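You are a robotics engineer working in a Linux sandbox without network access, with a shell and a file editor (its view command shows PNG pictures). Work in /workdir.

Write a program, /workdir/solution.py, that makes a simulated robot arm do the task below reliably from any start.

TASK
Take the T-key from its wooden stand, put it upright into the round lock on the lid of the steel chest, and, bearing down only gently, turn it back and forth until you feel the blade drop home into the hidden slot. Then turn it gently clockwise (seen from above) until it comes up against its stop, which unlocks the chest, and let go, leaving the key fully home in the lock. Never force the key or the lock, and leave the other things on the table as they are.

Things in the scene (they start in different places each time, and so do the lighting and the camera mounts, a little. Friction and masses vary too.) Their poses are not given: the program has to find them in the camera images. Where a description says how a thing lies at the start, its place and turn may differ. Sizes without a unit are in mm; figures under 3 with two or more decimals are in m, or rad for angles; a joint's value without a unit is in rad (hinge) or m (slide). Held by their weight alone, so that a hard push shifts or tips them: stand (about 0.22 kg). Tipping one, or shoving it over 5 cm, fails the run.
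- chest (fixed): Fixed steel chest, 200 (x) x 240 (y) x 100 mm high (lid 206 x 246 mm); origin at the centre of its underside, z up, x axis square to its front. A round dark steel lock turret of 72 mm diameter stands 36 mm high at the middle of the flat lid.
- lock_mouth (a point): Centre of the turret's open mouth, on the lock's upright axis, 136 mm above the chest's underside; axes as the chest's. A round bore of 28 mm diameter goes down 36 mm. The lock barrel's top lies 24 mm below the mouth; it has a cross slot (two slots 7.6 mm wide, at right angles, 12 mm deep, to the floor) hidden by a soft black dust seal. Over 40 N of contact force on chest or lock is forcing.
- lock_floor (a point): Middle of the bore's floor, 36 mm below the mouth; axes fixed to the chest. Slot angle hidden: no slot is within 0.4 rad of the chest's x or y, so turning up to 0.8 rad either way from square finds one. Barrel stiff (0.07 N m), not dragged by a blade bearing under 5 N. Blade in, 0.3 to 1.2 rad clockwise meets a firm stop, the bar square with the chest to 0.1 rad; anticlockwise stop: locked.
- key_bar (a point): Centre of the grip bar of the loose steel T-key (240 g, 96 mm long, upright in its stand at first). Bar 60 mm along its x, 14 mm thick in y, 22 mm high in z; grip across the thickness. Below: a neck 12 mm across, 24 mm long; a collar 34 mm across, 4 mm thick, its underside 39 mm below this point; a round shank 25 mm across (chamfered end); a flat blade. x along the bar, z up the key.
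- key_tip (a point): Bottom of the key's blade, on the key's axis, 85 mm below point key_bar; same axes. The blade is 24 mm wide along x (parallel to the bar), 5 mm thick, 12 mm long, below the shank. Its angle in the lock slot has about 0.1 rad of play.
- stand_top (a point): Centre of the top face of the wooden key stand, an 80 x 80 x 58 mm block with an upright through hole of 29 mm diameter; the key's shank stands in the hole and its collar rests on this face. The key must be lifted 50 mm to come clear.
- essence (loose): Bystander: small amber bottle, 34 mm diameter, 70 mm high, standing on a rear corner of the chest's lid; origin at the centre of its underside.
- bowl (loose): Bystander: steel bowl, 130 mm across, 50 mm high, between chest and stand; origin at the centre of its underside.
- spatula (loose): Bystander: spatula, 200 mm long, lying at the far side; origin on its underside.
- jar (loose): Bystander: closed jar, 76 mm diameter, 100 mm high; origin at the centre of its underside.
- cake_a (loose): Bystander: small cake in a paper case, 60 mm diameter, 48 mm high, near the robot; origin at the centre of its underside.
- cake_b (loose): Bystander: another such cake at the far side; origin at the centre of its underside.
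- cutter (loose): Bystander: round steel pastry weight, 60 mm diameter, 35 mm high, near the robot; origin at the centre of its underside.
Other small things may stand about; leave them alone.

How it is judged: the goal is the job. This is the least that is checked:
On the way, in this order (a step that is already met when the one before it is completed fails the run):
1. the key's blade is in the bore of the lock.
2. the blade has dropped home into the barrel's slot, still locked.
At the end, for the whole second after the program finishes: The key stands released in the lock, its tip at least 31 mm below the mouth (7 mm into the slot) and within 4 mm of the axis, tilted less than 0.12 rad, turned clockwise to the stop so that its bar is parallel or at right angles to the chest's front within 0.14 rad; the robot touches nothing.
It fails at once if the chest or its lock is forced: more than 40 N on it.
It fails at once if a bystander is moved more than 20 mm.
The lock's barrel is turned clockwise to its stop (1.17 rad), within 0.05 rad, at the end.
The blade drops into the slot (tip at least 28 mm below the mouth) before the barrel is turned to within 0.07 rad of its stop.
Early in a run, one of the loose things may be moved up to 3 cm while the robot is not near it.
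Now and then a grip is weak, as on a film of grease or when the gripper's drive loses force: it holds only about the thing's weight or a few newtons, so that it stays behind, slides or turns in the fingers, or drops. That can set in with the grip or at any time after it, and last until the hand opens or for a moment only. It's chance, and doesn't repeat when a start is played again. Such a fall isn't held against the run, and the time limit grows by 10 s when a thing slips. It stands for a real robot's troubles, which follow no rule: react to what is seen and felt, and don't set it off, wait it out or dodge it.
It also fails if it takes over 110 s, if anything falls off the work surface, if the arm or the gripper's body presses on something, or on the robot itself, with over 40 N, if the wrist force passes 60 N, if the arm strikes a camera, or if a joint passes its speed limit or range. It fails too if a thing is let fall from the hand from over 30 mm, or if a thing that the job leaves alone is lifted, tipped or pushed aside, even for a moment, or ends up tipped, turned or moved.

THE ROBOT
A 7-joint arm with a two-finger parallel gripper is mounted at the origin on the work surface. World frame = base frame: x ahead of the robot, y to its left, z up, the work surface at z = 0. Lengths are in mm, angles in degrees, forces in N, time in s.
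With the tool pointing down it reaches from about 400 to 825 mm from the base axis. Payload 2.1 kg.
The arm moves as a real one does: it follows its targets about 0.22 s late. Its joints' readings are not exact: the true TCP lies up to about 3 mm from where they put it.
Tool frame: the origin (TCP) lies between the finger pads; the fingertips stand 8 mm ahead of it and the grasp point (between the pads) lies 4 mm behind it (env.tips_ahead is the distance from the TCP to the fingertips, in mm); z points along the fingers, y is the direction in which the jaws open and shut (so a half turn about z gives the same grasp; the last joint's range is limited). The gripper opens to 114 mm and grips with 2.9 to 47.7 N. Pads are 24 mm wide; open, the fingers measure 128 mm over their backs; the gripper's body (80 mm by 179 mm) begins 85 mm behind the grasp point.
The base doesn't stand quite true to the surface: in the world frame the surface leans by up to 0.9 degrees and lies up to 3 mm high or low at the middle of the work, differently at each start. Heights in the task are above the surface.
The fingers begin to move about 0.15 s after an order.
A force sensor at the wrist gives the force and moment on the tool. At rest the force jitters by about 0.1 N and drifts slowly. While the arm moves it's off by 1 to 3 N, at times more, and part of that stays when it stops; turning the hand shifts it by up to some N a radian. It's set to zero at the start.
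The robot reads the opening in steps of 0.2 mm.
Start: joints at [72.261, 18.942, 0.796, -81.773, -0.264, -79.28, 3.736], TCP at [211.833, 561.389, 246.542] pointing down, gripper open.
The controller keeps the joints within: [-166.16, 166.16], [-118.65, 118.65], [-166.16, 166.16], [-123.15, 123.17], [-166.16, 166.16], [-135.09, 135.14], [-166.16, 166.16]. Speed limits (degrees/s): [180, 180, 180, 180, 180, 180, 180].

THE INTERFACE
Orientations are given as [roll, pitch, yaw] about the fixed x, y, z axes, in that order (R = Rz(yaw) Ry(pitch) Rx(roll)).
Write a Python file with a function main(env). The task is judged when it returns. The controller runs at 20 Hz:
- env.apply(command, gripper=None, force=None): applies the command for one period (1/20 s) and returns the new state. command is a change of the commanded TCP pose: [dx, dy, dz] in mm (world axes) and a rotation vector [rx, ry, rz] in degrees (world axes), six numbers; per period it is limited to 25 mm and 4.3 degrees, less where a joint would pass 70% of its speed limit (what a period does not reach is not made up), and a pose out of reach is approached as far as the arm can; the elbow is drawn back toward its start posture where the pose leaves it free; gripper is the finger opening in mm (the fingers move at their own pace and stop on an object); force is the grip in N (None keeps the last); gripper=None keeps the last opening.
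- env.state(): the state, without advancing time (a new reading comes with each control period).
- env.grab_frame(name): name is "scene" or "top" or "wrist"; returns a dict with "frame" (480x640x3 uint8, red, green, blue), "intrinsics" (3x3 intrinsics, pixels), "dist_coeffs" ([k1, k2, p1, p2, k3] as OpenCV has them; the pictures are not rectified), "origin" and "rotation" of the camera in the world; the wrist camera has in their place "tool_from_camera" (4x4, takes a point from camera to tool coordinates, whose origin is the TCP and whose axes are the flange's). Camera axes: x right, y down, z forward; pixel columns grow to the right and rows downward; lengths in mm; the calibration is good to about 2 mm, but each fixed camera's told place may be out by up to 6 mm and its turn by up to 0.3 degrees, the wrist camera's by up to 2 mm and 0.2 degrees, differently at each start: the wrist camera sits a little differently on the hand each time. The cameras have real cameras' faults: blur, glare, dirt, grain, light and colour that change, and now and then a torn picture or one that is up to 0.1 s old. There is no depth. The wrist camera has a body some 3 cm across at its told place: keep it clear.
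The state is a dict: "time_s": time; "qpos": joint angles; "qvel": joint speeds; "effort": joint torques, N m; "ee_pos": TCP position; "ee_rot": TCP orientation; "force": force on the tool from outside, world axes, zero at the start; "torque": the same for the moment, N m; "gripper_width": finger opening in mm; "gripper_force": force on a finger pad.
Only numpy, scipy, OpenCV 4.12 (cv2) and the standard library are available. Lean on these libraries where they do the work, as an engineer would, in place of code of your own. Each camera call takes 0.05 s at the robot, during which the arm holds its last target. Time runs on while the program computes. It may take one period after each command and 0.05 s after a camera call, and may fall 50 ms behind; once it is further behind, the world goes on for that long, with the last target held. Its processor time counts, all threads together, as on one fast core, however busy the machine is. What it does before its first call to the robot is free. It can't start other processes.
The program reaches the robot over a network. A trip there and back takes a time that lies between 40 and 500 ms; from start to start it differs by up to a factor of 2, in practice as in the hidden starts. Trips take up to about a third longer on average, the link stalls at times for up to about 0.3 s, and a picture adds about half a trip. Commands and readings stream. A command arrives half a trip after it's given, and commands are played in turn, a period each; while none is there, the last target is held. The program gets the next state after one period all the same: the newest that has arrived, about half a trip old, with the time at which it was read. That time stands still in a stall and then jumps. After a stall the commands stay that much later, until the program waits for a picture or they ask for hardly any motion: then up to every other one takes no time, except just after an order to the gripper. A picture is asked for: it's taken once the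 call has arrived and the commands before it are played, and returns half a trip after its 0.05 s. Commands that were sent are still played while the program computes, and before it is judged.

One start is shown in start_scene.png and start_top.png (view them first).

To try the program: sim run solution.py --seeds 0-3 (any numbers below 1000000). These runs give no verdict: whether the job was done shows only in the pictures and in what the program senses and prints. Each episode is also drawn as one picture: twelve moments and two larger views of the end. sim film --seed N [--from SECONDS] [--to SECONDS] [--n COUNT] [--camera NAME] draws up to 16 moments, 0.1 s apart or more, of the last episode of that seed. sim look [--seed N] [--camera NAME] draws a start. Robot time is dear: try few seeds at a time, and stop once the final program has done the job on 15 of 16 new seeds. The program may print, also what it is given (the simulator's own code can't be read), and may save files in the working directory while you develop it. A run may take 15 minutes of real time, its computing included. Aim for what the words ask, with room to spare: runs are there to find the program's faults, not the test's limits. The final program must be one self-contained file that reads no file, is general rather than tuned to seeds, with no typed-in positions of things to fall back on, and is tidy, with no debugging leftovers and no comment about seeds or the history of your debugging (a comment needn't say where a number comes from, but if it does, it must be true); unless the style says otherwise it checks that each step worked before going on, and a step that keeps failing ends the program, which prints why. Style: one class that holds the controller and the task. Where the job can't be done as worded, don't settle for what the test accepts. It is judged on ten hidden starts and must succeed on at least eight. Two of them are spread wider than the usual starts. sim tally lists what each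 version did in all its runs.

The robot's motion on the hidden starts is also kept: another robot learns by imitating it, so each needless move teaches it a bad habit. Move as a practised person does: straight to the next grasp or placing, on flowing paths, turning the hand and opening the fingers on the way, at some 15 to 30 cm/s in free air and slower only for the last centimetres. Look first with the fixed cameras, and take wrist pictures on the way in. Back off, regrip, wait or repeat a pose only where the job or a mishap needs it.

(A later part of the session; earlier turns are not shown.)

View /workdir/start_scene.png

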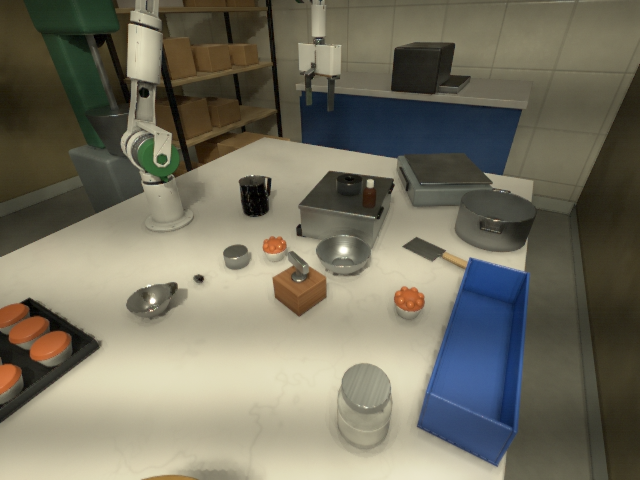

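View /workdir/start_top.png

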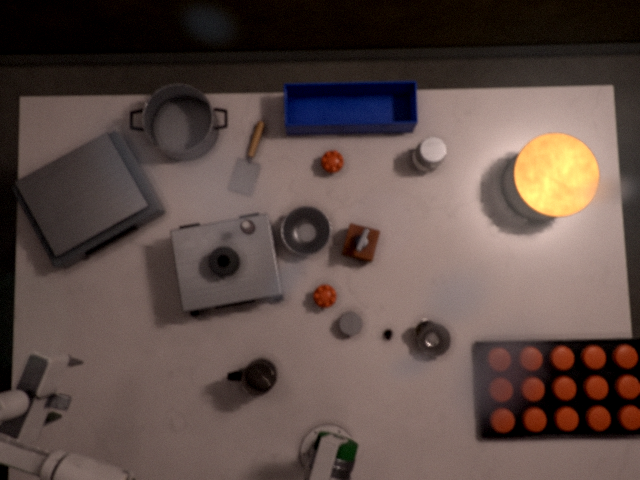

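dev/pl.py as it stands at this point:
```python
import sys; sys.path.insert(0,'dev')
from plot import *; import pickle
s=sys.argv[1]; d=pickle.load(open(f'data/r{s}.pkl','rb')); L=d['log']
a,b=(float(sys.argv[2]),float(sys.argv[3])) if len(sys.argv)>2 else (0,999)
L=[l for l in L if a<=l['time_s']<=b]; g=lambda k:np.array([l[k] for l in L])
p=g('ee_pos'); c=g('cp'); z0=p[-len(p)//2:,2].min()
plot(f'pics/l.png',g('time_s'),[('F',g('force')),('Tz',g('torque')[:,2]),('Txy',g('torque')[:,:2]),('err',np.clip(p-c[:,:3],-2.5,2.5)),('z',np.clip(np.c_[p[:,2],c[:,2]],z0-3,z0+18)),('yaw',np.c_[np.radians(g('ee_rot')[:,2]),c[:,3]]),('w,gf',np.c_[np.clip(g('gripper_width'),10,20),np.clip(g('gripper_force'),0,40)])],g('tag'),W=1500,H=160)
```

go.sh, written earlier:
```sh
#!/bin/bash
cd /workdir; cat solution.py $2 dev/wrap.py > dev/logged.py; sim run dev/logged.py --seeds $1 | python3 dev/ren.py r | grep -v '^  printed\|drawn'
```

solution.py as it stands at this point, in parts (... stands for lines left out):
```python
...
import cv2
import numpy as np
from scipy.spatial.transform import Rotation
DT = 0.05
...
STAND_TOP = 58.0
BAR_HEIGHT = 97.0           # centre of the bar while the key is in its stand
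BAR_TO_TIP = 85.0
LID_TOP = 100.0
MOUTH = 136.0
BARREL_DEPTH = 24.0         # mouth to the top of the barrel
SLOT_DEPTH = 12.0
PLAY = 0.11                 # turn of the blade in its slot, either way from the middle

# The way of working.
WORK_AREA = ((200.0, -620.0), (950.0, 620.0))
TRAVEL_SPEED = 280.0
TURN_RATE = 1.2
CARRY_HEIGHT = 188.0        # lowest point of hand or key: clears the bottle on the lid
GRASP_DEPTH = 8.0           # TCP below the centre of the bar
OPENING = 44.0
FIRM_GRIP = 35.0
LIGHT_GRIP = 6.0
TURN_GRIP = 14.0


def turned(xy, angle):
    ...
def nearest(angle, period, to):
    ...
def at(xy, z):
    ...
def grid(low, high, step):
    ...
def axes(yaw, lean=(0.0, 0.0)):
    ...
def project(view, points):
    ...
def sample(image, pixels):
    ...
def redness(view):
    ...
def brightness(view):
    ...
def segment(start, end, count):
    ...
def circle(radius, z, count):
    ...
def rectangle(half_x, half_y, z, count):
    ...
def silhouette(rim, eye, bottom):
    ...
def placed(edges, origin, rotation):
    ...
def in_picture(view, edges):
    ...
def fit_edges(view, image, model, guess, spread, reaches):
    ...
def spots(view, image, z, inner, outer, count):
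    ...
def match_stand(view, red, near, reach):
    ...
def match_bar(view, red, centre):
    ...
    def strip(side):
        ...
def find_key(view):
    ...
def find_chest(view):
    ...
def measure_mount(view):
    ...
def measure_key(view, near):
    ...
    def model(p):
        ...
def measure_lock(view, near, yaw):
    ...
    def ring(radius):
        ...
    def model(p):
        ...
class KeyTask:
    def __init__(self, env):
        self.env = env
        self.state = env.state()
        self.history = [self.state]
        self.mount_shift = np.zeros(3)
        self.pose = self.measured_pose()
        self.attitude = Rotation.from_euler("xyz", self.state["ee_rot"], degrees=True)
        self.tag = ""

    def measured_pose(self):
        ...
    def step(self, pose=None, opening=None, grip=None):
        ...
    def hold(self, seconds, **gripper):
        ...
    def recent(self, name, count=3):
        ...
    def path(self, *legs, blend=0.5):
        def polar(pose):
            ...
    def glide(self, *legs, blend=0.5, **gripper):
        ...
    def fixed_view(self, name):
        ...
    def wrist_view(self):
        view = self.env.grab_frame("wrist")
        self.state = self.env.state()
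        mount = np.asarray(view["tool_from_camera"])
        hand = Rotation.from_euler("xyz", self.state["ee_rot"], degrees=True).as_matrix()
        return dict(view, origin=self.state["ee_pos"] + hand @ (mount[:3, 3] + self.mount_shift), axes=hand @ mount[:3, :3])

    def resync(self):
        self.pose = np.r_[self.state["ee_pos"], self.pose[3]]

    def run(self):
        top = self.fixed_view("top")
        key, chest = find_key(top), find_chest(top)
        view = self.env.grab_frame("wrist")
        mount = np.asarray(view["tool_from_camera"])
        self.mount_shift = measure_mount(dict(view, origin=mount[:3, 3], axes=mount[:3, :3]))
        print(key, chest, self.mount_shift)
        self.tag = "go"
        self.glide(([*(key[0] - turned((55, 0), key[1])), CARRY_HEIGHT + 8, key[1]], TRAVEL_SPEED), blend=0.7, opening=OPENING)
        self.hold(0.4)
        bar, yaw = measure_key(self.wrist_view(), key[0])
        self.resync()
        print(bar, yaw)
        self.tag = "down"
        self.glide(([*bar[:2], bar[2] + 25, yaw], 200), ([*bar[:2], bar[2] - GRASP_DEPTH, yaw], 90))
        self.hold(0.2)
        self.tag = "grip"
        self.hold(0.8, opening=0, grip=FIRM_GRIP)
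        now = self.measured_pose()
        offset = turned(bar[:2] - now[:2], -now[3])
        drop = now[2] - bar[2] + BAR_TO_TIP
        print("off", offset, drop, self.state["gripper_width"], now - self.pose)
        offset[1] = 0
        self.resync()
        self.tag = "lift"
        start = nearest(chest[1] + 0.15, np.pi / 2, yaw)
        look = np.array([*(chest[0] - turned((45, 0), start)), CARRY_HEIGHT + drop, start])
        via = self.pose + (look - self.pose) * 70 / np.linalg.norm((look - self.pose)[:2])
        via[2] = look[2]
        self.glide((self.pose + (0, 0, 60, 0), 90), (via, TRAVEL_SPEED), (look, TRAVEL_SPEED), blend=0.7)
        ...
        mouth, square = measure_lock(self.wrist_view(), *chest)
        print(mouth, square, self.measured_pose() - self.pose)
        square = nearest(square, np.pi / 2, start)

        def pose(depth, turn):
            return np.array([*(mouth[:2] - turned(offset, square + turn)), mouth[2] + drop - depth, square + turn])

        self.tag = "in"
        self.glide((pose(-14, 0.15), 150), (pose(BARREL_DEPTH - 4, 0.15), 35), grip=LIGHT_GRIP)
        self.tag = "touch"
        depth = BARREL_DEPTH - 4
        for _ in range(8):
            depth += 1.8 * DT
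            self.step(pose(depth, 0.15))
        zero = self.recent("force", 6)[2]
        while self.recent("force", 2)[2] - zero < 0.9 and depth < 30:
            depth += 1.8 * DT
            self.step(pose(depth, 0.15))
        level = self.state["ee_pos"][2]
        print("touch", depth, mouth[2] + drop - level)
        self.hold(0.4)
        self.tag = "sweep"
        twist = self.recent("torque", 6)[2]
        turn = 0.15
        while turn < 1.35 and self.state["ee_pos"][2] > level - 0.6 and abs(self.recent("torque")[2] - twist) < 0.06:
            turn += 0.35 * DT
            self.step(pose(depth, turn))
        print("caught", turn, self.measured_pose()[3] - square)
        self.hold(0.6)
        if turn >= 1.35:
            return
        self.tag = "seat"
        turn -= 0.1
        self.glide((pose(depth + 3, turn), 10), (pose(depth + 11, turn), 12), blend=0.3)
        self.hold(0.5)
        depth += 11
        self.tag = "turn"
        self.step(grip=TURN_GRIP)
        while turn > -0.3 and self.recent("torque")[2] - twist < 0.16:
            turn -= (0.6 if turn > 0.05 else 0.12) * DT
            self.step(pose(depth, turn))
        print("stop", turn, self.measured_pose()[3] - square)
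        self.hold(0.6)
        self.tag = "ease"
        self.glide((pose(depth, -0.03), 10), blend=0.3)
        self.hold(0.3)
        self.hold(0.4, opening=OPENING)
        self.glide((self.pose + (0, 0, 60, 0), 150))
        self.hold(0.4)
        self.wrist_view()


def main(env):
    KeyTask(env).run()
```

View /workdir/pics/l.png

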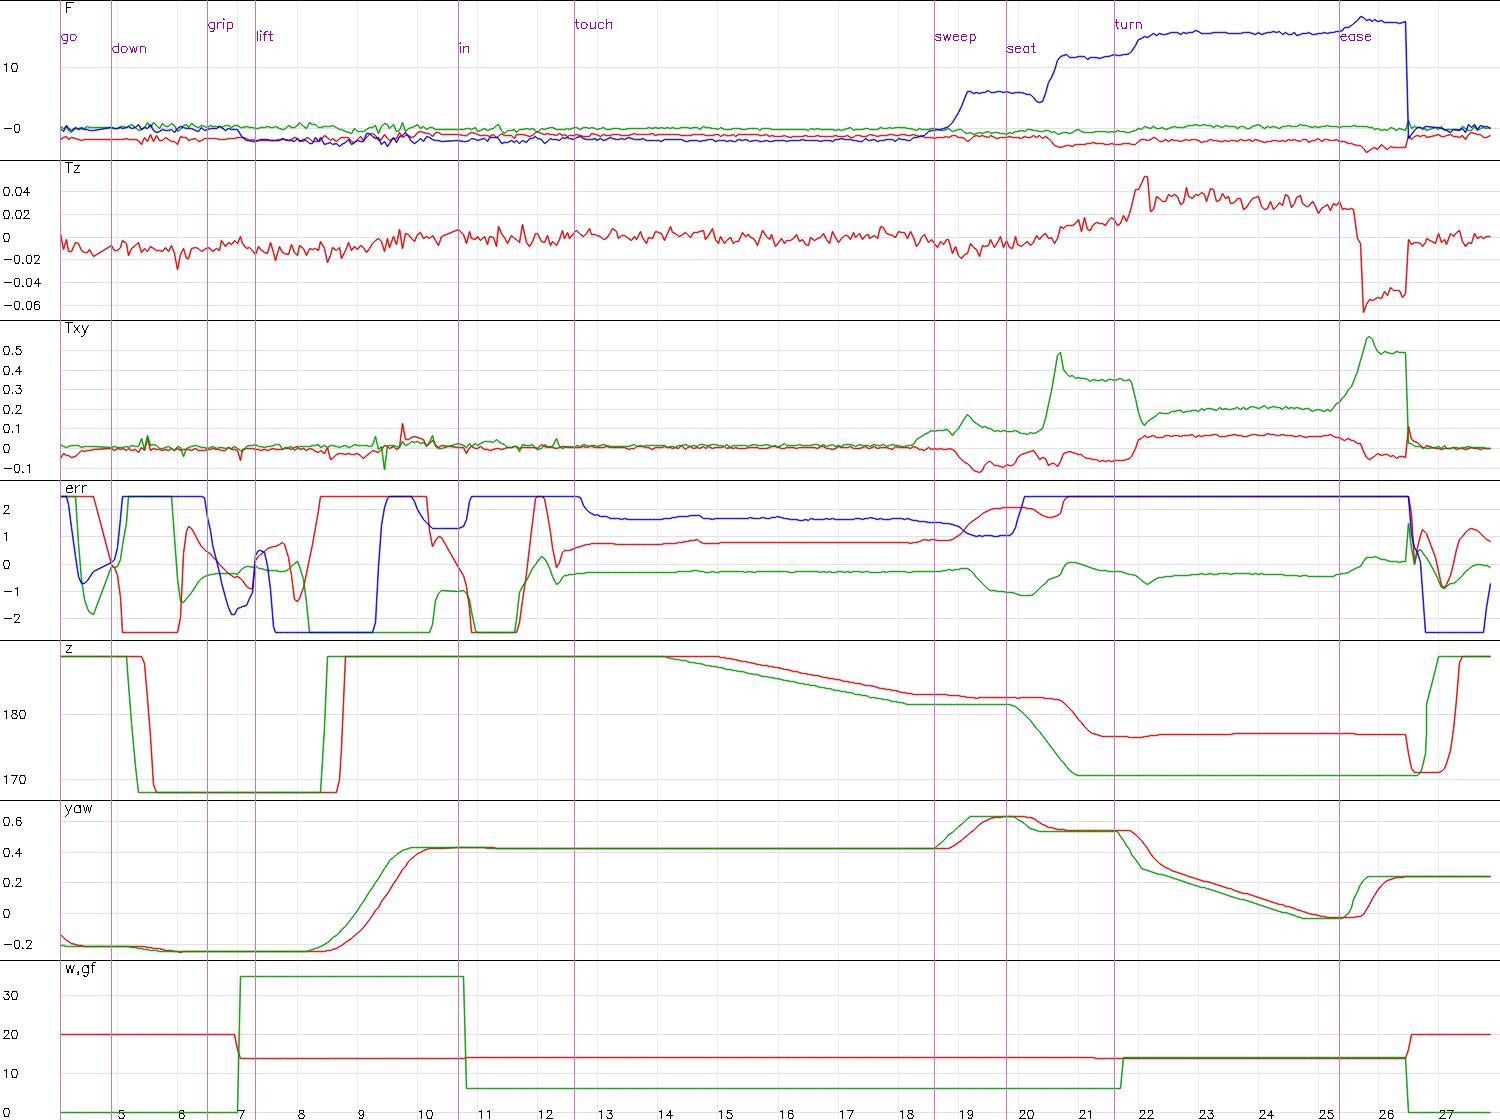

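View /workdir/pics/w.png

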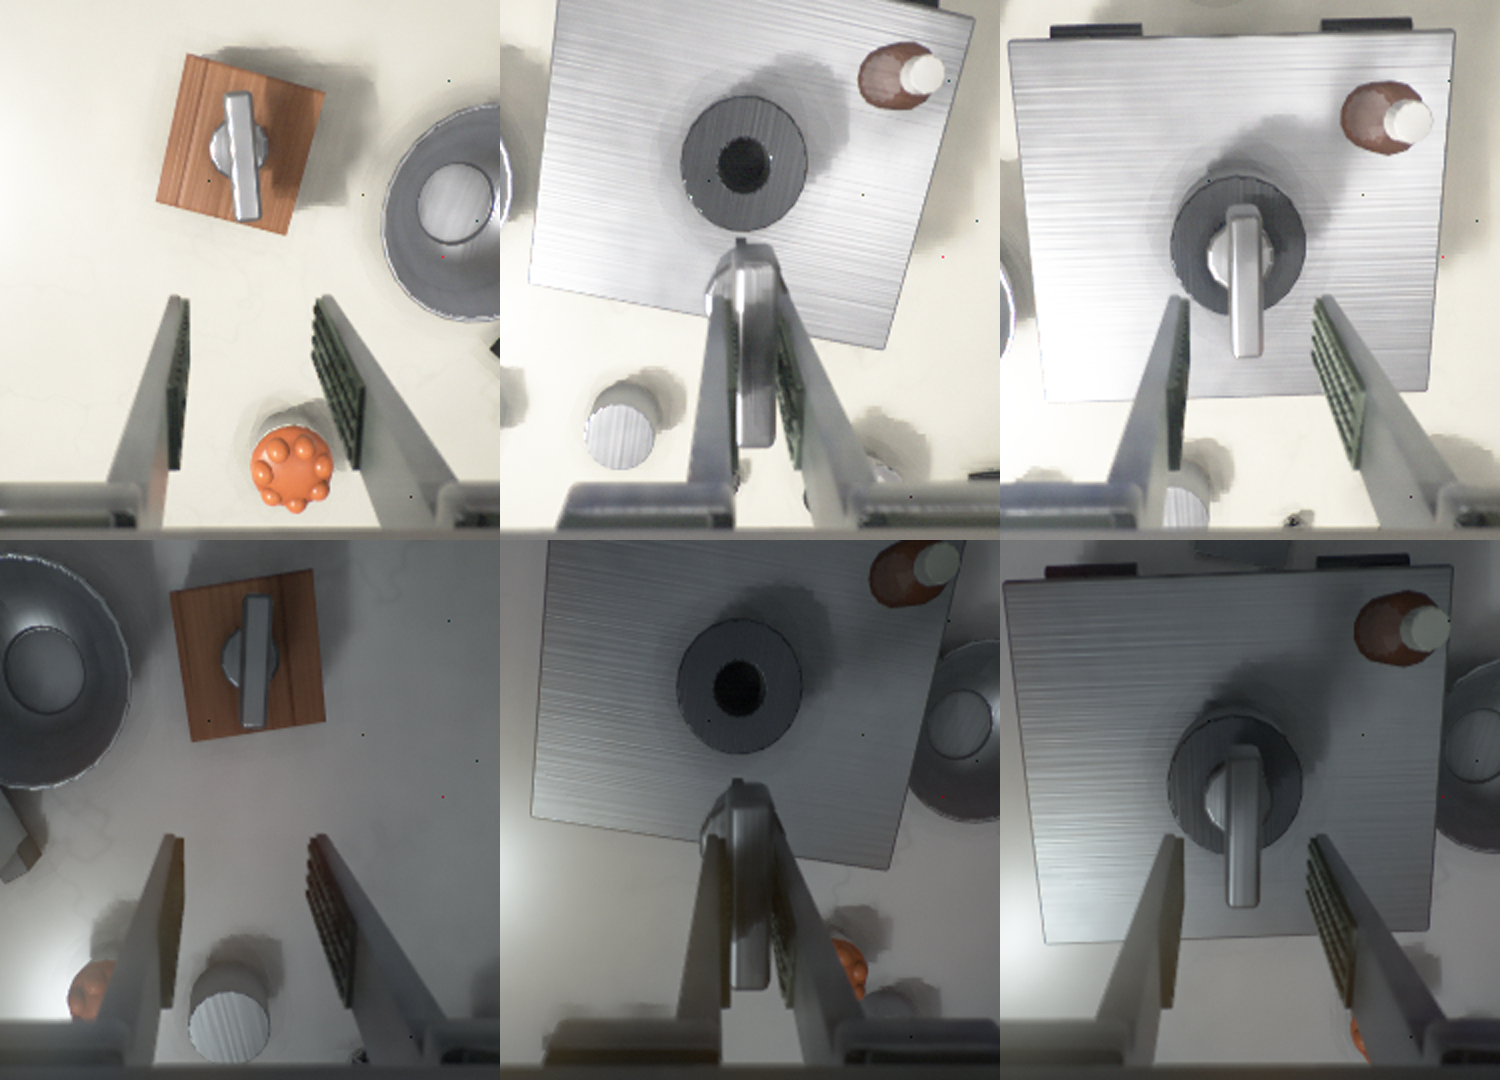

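```bash
cd /workdir; python3 - <<'E'
import pickle,numpy as np
np.set_printoptions(suppress=True,linewidth=200,precision=2)
for s,a,b in ((0,14.9,21.6),(1,17.7,20.6)):
    L=[l for l in pickle.load(open(f'data/r{s}.pkl','rb'))['log'] if a<l['time_s']<b]
    for l in L[::3]: print('%.2f'%l['time_s'],l['tag'],'%.2f'%l['cp'][2],l['ee_pos'],'%.1f'%l['force'][2],l['effort'],l['qpos']-L[0]['qpos'])
E
```

```text
14.96 touch 187.32 [ 578.66 -196.3   189.24] -2.5 [ -1.5  -26.65  -0.26   8.86  -0.71   0.26   0.05] [0. 0. 0. 0. 0. 0. 0.]
15.11 touch 187.05 [ 578.66 -196.32  188.97] -2.6 [ -1.5  -26.65  -0.25   8.85  -0.71   0.26   0.06] [-0.08 -0.01  0.11 -0.04 -0.04  0.03  0.03]
15.22 touch 186.78 [ 578.66 -196.3   188.77] -2.5 [ -1.5  -26.65  -0.25   8.86  -0.71   0.27   0.05] [-0.13 -0.01  0.18 -0.07 -0.07  0.06  0.06]
15.41 touch 186.51 [ 578.67 -196.3   188.43] -2.3 [ -1.49 -26.65  -0.24   8.85  -0.7    0.26   0.05] [-0.22 -0.02  0.3  -0.12 -0.12  0.1   0.09]
15.56 touch 186.24 [ 578.67 -196.3   188.16] -2.4 [ -1.5  -26.65  -0.23   8.85  -0.71   0.26   0.05] [-0.29 -0.03  0.39 -0.16 -0.15  0.13  0.12]
15.67 touch 185.97 [ 578.66 -196.29  187.96] -2.6 [ -1.5  -26.65  -0.22   8.85  -0.71   0.26   0.05] [-0.33 -0.03  0.45 -0.18 -0.18  0.15  0.14]
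15.84 touch 185.70 [ 578.67 -196.31  187.73] -2.3 [ -1.52 -26.37  -0.21   8.74  -0.71   0.29   0.06] [-0.4  -0.04  0.55 -0.22 -0.22  0.19  0.17]
16.00 touch 185.43 [ 578.72 -196.32  187.69] -1.3 [ -1.54 -25.89  -0.19   8.5   -0.7    0.36   0.05] [-0.46 -0.06  0.63 -0.24 -0.25  0.21  0.19]
16.16 touch 185.34 [ 578.76 -196.35  187.65] -0.4 [ -1.58 -25.19  -0.16   8.18  -0.68   0.45   0.06] [-0.51 -0.07  0.7  -0.26 -0.28  0.23  0.22]
16.31 touch 185.34 [ 578.83 -196.37  187.6 ] 1.0 [ -1.62 -24.35  -0.13   7.79  -0.66   0.55   0.05] [-0.56 -0.08  0.77 -0.29 -0.31  0.26  0.24]
16.40 sweep 185.34 [ 578.88 -196.37  187.58] 1.7 [ -1.65 -23.87  -0.12   7.57  -0.66   0.59   0.05] [-0.59 -0.09  0.81 -0.3  -0.33  0.27  0.25]
16.58 sweep 185.34 [ 578.99 -196.37  187.54] 3.1 [ -1.7  -23.    -0.1    7.12  -0.65   0.63   0.06] [-0.65 -0.1   0.88 -0.31 -0.35  0.29  0.26]
16.74 sweep 185.34 [ 579.01 -196.37  187.51] 4.1 [ -1.78 -22.28  -0.07   6.73  -0.64   0.67  -0.06] [-0.71 -0.11  0.97 -0.33 -0.39  0.3   0.21]
16.90 sweep 185.34 [ 579.18 -196.55  187.49] 5.0 [ -1.72 -21.68  -0.01   6.3   -0.59   0.55  -0.07] [-0.97 -0.17  1.31 -0.39 -0.52  0.35 -1.47]
17.03 sweep 185.34 [ 579.26 -196.76  187.48] 5.8 [ -1.66 -21.46   0.04   6.09  -0.55   0.47  -0.07] [-1.29 -0.24  1.71 -0.46 -0.67  0.38 -3.67]
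17.21 sweep 185.34 [ 579.35 -197.01  187.48] 4.7 [ -1.58 -21.52   0.11   6.07  -0.5    0.39  -0.07] [-1.73 -0.33  2.27 -0.56 -0.88  0.42 -6.9 ]
17.36 sweep 185.34 [ 579.4  -197.2   187.46] 4.8 [ -1.53 -21.56   0.17   6.07  -0.47   0.34  -0.07] [-2.09 -0.4   2.73 -0.65 -1.05  0.45 -9.77]
17.51 sweep 185.34 [ 579.42 -197.39  187.45] 4.3 [ -1.47 -21.59   0.24   6.06  -0.44   0.3   -0.07] [ -2.44  -0.47   3.16  -0.72  -1.21   0.47 -12.66]
17.66 sweep 185.34 [ 579.45 -197.57  187.45] 4.6 [ -1.42 -21.63   0.29   6.06  -0.41   0.25  -0.07] [ -2.77  -0.54   3.58  -0.8   -1.35   0.49 -15.56]
17.81 sweep 185.34 [ 579.49 -197.76  187.42] 4.6 [ -1.35 -21.66   0.36   6.08  -0.38   0.24  -0.07] [ -3.09  -0.6    3.97  -0.87  -1.49   0.51 -18.47]
17.94 sweep 185.34 [ 579.55 -197.96  187.4 ] 4.8 [ -1.29 -21.68   0.43   6.11  -0.35   0.24  -0.07] [ -3.35  -0.65   4.29  -0.92  -1.6    0.54 -21.06]
18.07 sweep 185.34 [ 579.58 -198.19  187.36] 4.7 [ -1.25 -21.72   0.48   6.16  -0.33   0.25  -0.07] [ -3.61  -0.69   4.6   -0.98  -1.71   0.56 -23.67]
18.24 sweep 185.34 [ 579.53 -198.55  187.34] 4.0 [ -1.25 -21.69   0.49   6.17  -0.36   0.27  -0.07] [ -3.94  -0.75   4.97  -1.04  -1.81   0.58 -26.92]
18.38 sweep 185.34 [ 579.48 -198.72  187.32] 4.8 [ -1.26 -21.71   0.52   6.19  -0.32   0.28  -0.07] [ -4.17  -0.78   5.25  -1.09  -1.91   0.58 -29.53]
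18.56 sweep 185.34 [ 579.43 -198.97  187.29] 4.8 [ -1.25 -21.75   0.52   6.21  -0.37   0.27  -0.08] [ -4.49  -0.83   5.62  -1.15  -2.     0.58 -33.12]
18.68 sweep 185.34 [ 579.47 -198.99  187.25] 4.4 [ -1.25 -21.63   0.57   6.15  -0.31  -0.05  -0.07] [ -4.66  -0.86   5.83  -1.18  -2.06   0.59 -35.31]
18.86 sweep 185.34 [ 579.45 -199.1   187.13] 4.6 [ -1.22 -21.51   0.56   6.07  -0.37  -0.26  -0.08] [ -4.93  -0.89   6.12  -1.23  -2.1    0.6  -38.36]
19.00 sweep 185.34 [ 579.44 -199.02  186.96] 3.9 [ -1.22 -21.84   0.59   6.26  -0.36  -0.26  -0.08] [ -5.1   -0.91   6.35  -1.27  -2.17   0.6  -41.05]
19.16 sweep 185.34 [ 578.47 -196.97  184.69] -2.3 [ -1.37 -22.81   0.52   8.89  -0.43  -0.25  -0.05] [ -5.19  -0.89   6.63  -1.53  -2.2    0.64 -44.19]
19.31 sweep 185.34 [ 579.77 -196.6   184.39] -2.6 [ -1.25 -23.33   0.43   8.83  -0.57  -0.27  -0.05] [ -5.32  -0.89   6.85  -1.56  -2.23   0.84 -47.13]
19.44 sweep 185.34 [ 579.45 -196.92  184.46] -2.7 [ -0.28 -23.68  -0.34  10.39  -0.46  -0.8   -0.07] [ -5.37  -0.89   6.88  -1.55  -2.25   0.78 -48.61]
19.61 seat 185.34 [ 578.12 -197.11  184.5 ] -2.8 [  1.37 -23.41  -1.37  12.63   0.04  -0.87  -0.08] [ -5.33  -0.89   6.78  -1.55  -2.24   0.59 -49.3 ]
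19.76 seat 185.05 [ 577.35 -198.34  185.29] -3.0 [  2.06 -22.64  -1.11  12.98  -0.14  -0.69  -0.06] [ -5.27  -0.89   6.49  -1.44  -2.07   0.45 -49.53]
19.91 seat 183.84 [ 577.65 -197.97  186.25] -2.7 [  1.64 -21.31  -1.21  13.13   0.02  -0.47  -0.06] [ -4.99  -0.89   6.21  -1.33  -2.02   0.38 -49.63]
20.04 seat 182.28 [ 578.15 -197.42  186.9 ] -2.4 [  1.49 -19.21  -1.33  13.11   0.02  -0.3    0.05] [ -4.75  -0.89   5.97  -1.25  -1.93   0.37 -49.59]
20.21 seat 180.54 [ 578.43 -196.86  187.07] -2.2 [  1.51 -16.69  -1.35  12.99  -0.02   0.12   0.05] [ -4.35  -0.86   5.51  -1.2   -1.76   0.42 -48.38]
20.35 seat 178.74 [ 578.84 -196.31  185.54] -2.5 [  1.25 -17.02  -1.61  12.73  -0.11   0.16   0.04] [ -3.94  -0.7    5.03  -1.2   -1.56   0.58 -46.55]
20.51 seat 176.94 [ 579.35 -196.    183.85] -2.6 [  1.25 -17.15  -1.6   11.39  -0.07   0.26   0.05] [ -3.54  -0.53   4.59  -1.2   -1.44   0.76 -45.09]
20.65 seat 175.23 [ 579.25 -196.08  182.71] -2.6 [  1.25 -17.21  -1.69   9.22  -0.15   0.26   0.05] [ -3.39  -0.42   4.36  -1.2   -1.34   0.81 -44.62]
20.81 seat 174.39 [ 579.31 -196.02  180.74] -2.4 [  1.25 -17.17  -1.66   8.77  -0.09   0.26   0.05] [ -3.23  -0.32   4.18  -1.32  -1.31   1.04 -44.5 ]
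20.96 seat 174.34 [ 579.13 -196.09  178.31] -2.5 [  1.25 -17.28  -1.73   8.79  -0.15   0.25   0.04] [ -3.16  -0.22   4.05  -1.52  -1.24   1.34 -44.49]
21.11 seat 174.34 [ 578.86 -196.23  176.57] -2.3 [  1.15 -17.34  -1.85   8.83  -0.2    0.26  -0.03] [ -3.1   -0.15   3.93  -1.66  -1.19   1.53 -44.49]
21.23 seat 174.34 [ 578.69 -196.51  175.93] -2.4 [  1.16 -17.33  -1.84   8.8   -0.19   0.25  -0.06] [ -3.05  -0.12   3.84  -1.7   -1.17   1.6  -44.52]
21.39 turn 174.34 [ 578.73 -196.62  175.84] -1.4 [  1.08 -16.85  -1.9    8.75  -0.23   0.34  -0.05] [ -2.98  -0.11   3.73  -1.7   -1.12   1.64 -44.57]
21.55 turn 174.34 [ 578.74 -196.75  175.82] -0.9 [  1.08 -16.46  -1.9    8.9   -0.23   0.34  -0.06] [ -2.9   -0.1    3.62  -1.7   -1.09   1.67 -44.61]
17.76 touch 182.36 [591.21 185.29 184.  ] -1.9 [  1.21 -17.31  -1.89   8.68  -0.18   0.27  -0.05] [0. 0. 0. 0. 0. 0. 0.]
17.91 touch 182.09 [591.21 185.28 183.75] -1.8 [  1.21 -17.31  -1.89   8.68  -0.18   0.26  -0.05] [ 0.02  0.01 -0.03 -0.02  0.01  0.03 -0.01]
18.06 touch 181.82 [591.21 185.29 183.48] -1.8 [  1.21 -17.31  -1.9    8.68  -0.18   0.27  -0.05] [ 0.04  0.03 -0.06 -0.03  0.02  0.06 -0.02]
18.21 touch 181.55 [591.2  185.28 183.19] -2.0 [  1.21 -17.32  -1.89   8.68  -0.19   0.26  -0.05] [ 0.06  0.04 -0.08 -0.05  0.03  0.09 -0.02]
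18.36 touch 181.55 [591.26 185.29 183.12] -1.3 [  1.19 -17.01  -1.88   8.38  -0.19   0.33  -0.05] [ 0.08  0.05 -0.11 -0.05  0.04  0.11 -0.03]
18.51 touch 181.55 [591.31 185.3  183.07] -0.4 [  1.18 -16.68  -1.87   8.3   -0.17   0.37  -0.05] [ 0.09  0.05 -0.13 -0.06  0.05  0.13 -0.04]
18.66 sweep 181.55 [591.32 185.3  183.06] -0.1 [  1.17 -16.27  -1.87   8.16  -0.16   0.37  -0.05] [ 0.11  0.05 -0.15 -0.06  0.06  0.14 -0.04]
18.81 sweep 181.55 [591.32 185.29 183.04] 0.1 [  0.31 -16.2   -1.34   8.03  -0.22   0.38  -0.05] [ 0.12  0.05 -0.16 -0.07  0.06  0.15 -0.11]
18.96 sweep 181.55 [591.44 185.27 182.97] 1.9 [ -1.46 -18.05   0.14   7.34  -0.56   0.38  -0.06] [ 0.05  0.04 -0.06 -0.08 -0.01  0.17 -1.45]
19.11 sweep 181.55 [591.78 185.29 182.76] 5.0 [ -1.38 -20.98   0.33   6.19  -0.4    0.51  -0.07] [-0.24  0.03  0.35 -0.11 -0.22  0.16 -3.89]
19.26 sweep 181.55 [592.11 185.08 182.59] 5.9 [ -1.3  -21.32   0.44   5.94  -0.33   0.54  -0.05] [-0.57 -0.    0.78 -0.16 -0.41  0.18 -6.61]
19.41 sweep 181.55 [592.37 184.69 182.58] 5.9 [ -1.25 -21.23   0.49   5.88  -0.31   0.49  -0.06] [-0.89 -0.07  1.17 -0.24 -0.59  0.22 -9.34]
19.53 sweep 181.55 [592.51 184.46 182.58] 5.9 [ -1.25 -21.25   0.47   5.86  -0.35   0.46  -0.05] [ -1.03  -0.09   1.33  -0.27  -0.64   0.23 -10.7 ]
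19.71 sweep 181.55 [592.57 184.41 182.59] 6.0 [ -0.35 -20.98  -0.15   5.96  -0.23   0.46  -0.06] [ -1.04  -0.1    1.34  -0.27  -0.65   0.24 -11.35]
19.86 seat 181.53 [592.58 184.39 182.59] 6.0 [  0.76 -20.55  -1.12   6.17   0.02   0.46  -0.06] [ -1.05  -0.1    1.34  -0.27  -0.65   0.24 -11.51]
19.98 seat 180.95 [592.58 184.32 182.57] 6.0 [  1.33 -20.18  -1.36   6.35   0.09   0.46  -0.06] [ -1.04  -0.1    1.31  -0.27  -0.62   0.25 -11.57]
20.16 seat 179.55 [592.55 184.3  182.6 ] 5.7 [  1.26 -18.85  -1.45   6.55   0.06   0.39   0.05] [ -0.95  -0.1    1.18  -0.27  -0.55   0.27 -11.43]
20.30 seat 177.93 [592.42 184.47 182.63] 4.5 [  1.26 -15.84  -1.5    6.56   0.03   0.42   0.05] [ -0.74  -0.09   0.9   -0.28  -0.43   0.33 -10.32]
20.45 seat 176.15 [592.21 184.79 182.55] 5.7 [  1.25 -12.83  -1.43   5.86   0.05   0.54   0.06] [-0.38 -0.08  0.44 -0.29 -0.23  0.43 -8.41]
```

```bash
cd /workdir; python3 - <<'E'
s=open('solution.py').read()
s=s.replace("GRASP_DEPTH = 8.0","GRASP_DEPTH = 12.0").replace("DT = 0.05\n","DT = 0.05\nSTART_TCP = (211.833, 561.389, 246.542)\n")
s=s.replace("""        self.pose = self.measured_pose()
        self.attitude = Rotation.from_euler("xyz", self.state["ee_rot"], degrees=True)
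""","""        self.pose = np.r_[START_TCP, self.measured_pose()[3]]
        self.attitude = Rotation.from_euler("xyz", (np.pi, 0, self.pose[3]))
""")
s=s.replace("""        view = self.env.grab_frame("wrist")
        self.state = self.env.state()
        mount = np.asarray(view["tool_from_camera"])
        hand = Rotation.from_euler("xyz", self.state["ee_rot"], degrees=True).as_matrix()
        return dict(view, origin=self.state["ee_pos"] + hand""","""        before = self.state
        view = self.env.grab_frame("wrist")
        self.state = self.env.state()
        mount = np.asarray(view["tool_from_camera"])
        hand = Rotation.from_euler("xyz", [before["ee_rot"], self.state["ee_rot"]], degrees=True).mean([0.4, 0.6]).as_matrix()
        return dict(view, origin=0.4 * before["ee_pos"] + 0.6 * self.state["ee_pos"] + hand""")
s=s.replace("        self.resync()\n","")
a=s.index('        self.tag = "in"'); b=s.index('        self.glide((self.pose + (0, 0, 60, 0), 150))')
s=s[:a]+'''        self.tag = "in"
        self.glide((pose(-14, 0.15), 150), (pose(BARREL_DEPTH - 4, 0.15), 40), grip=LIGHT_GRIP)
        self.tag = "touch"
        depth = BARREL_DEPTH - 4
        zero = self.recent("force", 8)[2]
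        while self.recent("force", 2)[2] - zero < 1.2 and depth < 32:
            depth += 4.5 * DT
            self.step(pose(depth, 0.15))
        level = self.state["ee_pos"][2]
        print("touch", depth, mouth[2] + drop - level)
        depth = mouth[2] + drop - level
        self.step(pose(depth, 0.15), opening=15.0)
        self.hold(0.5)
        self.tag = "sweep"
        twist = self.recent("torque", 20)[2]
        turn = 0.15
        while turn < 1.6 and abs(self.recent("torque")[2] - twist) < 0.045:
            turn += 0.45 * DT
            self.step(pose(depth, turn))
        print("caught", turn, self.measured_pose()[3] - square)
        self.hold(0.3)
        self.wrist_view()
        if turn >= 1.6:
            return
        self.tag = "turn"
        top = turn
        while turn > -0.3 and self.recent("torque")[2] - twist < 0.14:
            turn -= (0.6 if turn > 0.05 else 0.15) * DT
            self.step(pose(depth, turn), opening=0 if turn < top - 0.2 else None)
        print("stop", turn, self.measured_pose()[3] - square)
        self.hold(0.3)
        self.tag = "ease"
        self.glide((pose(depth, -0.0), 10), blend=0.3)
        self.hold(0.3)
        self.hold(0.4, opening=OPENING)
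'''+s[b:]
open('solution.py','w').write(s)
E
dev/go.sh 1-3; python3 dev/pl.py 1 9 99; sim tally
```

View /workdir/pics/l.png

```text
seed 1: ran (25.12 s, 0.1 s of it while the program computed)
  peaks (forces smoothed over 0.04 s; joint_speed as a share of its limit): {'wrist_N': 3.37, 'joint_speed': 0.25}
    (array([ 605., -120.]), np.float64(-0.20943951023931956)) (array([590., 190.]), np.float64(0.2792526803190927)) [ 0.45110659  1.1521383  -0.29252899]
    [ 611.15236379 -132.23262265   92.48814668] -0.2400630149397464
    off [ 1.20295316 -0.03621934] 71.87006794065427 13.693999999999999 [-1.15928091  0.32322737 -1.12993206 -0.00174888]
    [591.31831997 185.90638623 135.67095761] 0.27322497411747537 [-0.63164327 -0.67969244  0.20572336 -0.00251722]
    touch 30.800000000000068 28.70444403760615
    caught 0.8699999999999996 0.6832280554373605
    stop -0.2175000000000011 -0.16602347066461498
seed 2: ran (26.38 s, 0.14 s of it while the program computed)
  peaks (forces smoothed over 0.04 s; joint_speed as a share of its limit): {'wrist_N': 2.9, 'joint_speed': 0.25}
    (array([587., 170.]), np.float64(-0.5759586531581288)) (array([ 440., -300.]), np.float64(-0.24434609527920614)) [ 1.16395582 -0.2358729  -0.58521452]
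    [580.28768018 168.53906051  95.36488977] -0.5028822015130288
    off [0.42438381 0.36263704] 71.41068633253667 13.693999999999999 [-5.46719337e-01 -1.12717399e-01 -1.58931367e+00 -8.98378884e-04]
    [ 434.91157358 -306.14305936  132.58963416] -0.2487582619237614 [0.69244086 1.0049792  0.10357115 0.00121912]
    touch 29.22500000000006 27.169125677637197
    caught 1.274999999999999 1.0577357265236564
    stop -0.232500000000002 -0.15975079049129273
seed 3: ran (25.16 s, 0.12 s of it while the program computed)
  peaks (forces smoothed over 0.04 s; joint_speed as a share of its limit): {'wrist_N': 8.43, 'joint_speed': 0.22}
    (array([515., 200.]), np.float64(0.05235987755982989)) (array([ 445., -260.]), np.float64(0.10471975511965978)) [-0.3866481  -0.14283244  0.26327549]
    [514.94228018 206.48463724  93.9068417 ] 0.059867044927723476
    off [0.63193478 0.17211154] 71.44383567607723 13.693999999999999 [-6.20759154e-01 -2.08858867e-01 -1.55616432e+00 -1.21458646e-03]
    [ 446.63243131 -257.29525855  134.73142675] 0.10003848819843612 [1.03861485 1.38604986 0.04644248 0.00282007]
    touch 31.02500000000007 28.591833654946242
    caught 1.0499999999999994 0.7774232701223615
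    stop -0.12000000000000136 -0.05733069868292088
3 run
version 1, dev/grab.py: 2 runs, on seeds 0-1; peak wrist force 0 N, highest fall 0 mm, largest shift of a thing to be left alone 0 mm
version 2, dev/grab.py: 16 runs, on seeds 0-15; peak wrist force 0 N, highest fall 0 mm, largest shift of a thing to be left alone 0 mm
version 3, dev/probe1.py: 3 runs, on seeds 0-2; peak wrist force 13 N, highest fall 0 mm, largest shift of a thing to be left alone 0 mm
version 4, dev/logged.py: 2 runs, on seeds 0-1; peak wrist force 18 N, highest fall 0 mm, largest shift of a thing to be left alone 0 mm
version 5, dev/logged.py: 3 runs, on seeds 1-3; peak wrist force 8 N, highest fall 4 mm, largest shift of a thing to be left alone 0 mm
The program as it stands hasn't run.
```

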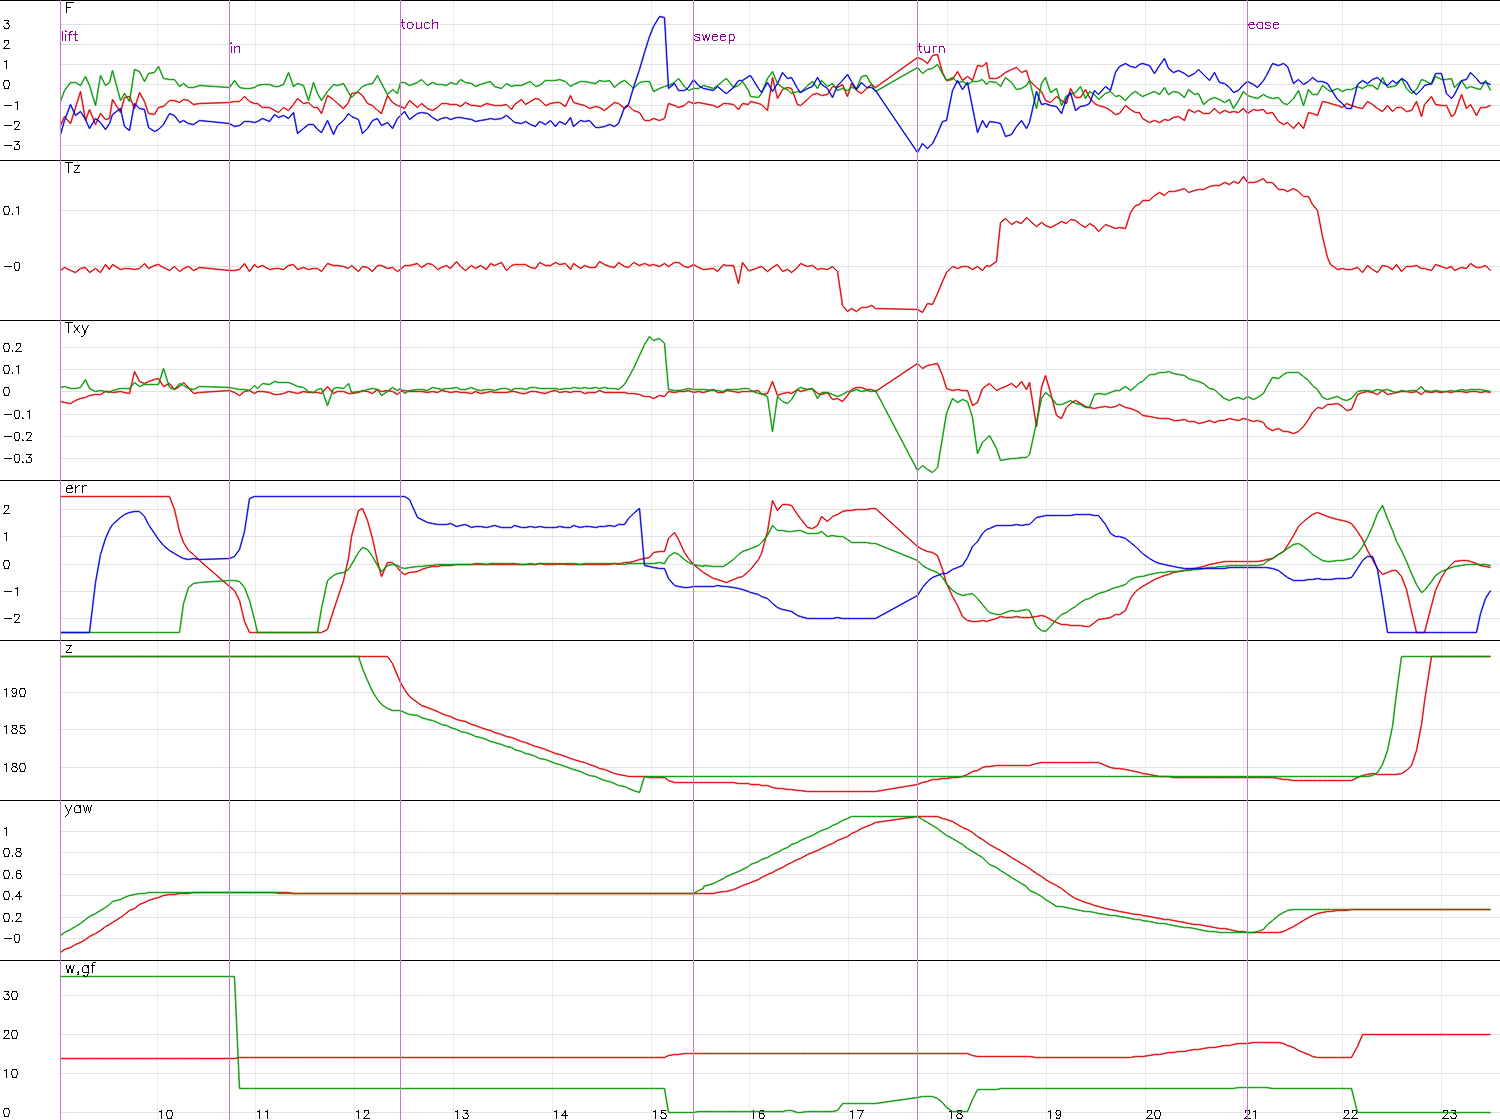

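```bash
cd /workdir; python3 dev/pl.py 3 9 99; python3 - <<'E'
import pickle,numpy as np,cv2
Z=lambda im,k:cv2.resize(im[:,:,::-1],None,fx=k,fy=k,interpolation=cv2.INTER_CUBIC)
cv2.imwrite('pics/w.png',np.vstack([np.hstack([Z(f['frame'][190:360,250:400],3) for _,f,_ in pickle.load(open(f'data/r{s}.pkl','rb'))['pics'][3:]]) for s in (1,2,3)]))
E
ls -t pics | head -5
```

View /workdir/pics/l.png

View /workdir/pics/w.png

```text
w.png
l.png
film_26_3.png
film_26_2.png
film_26_1.png
```

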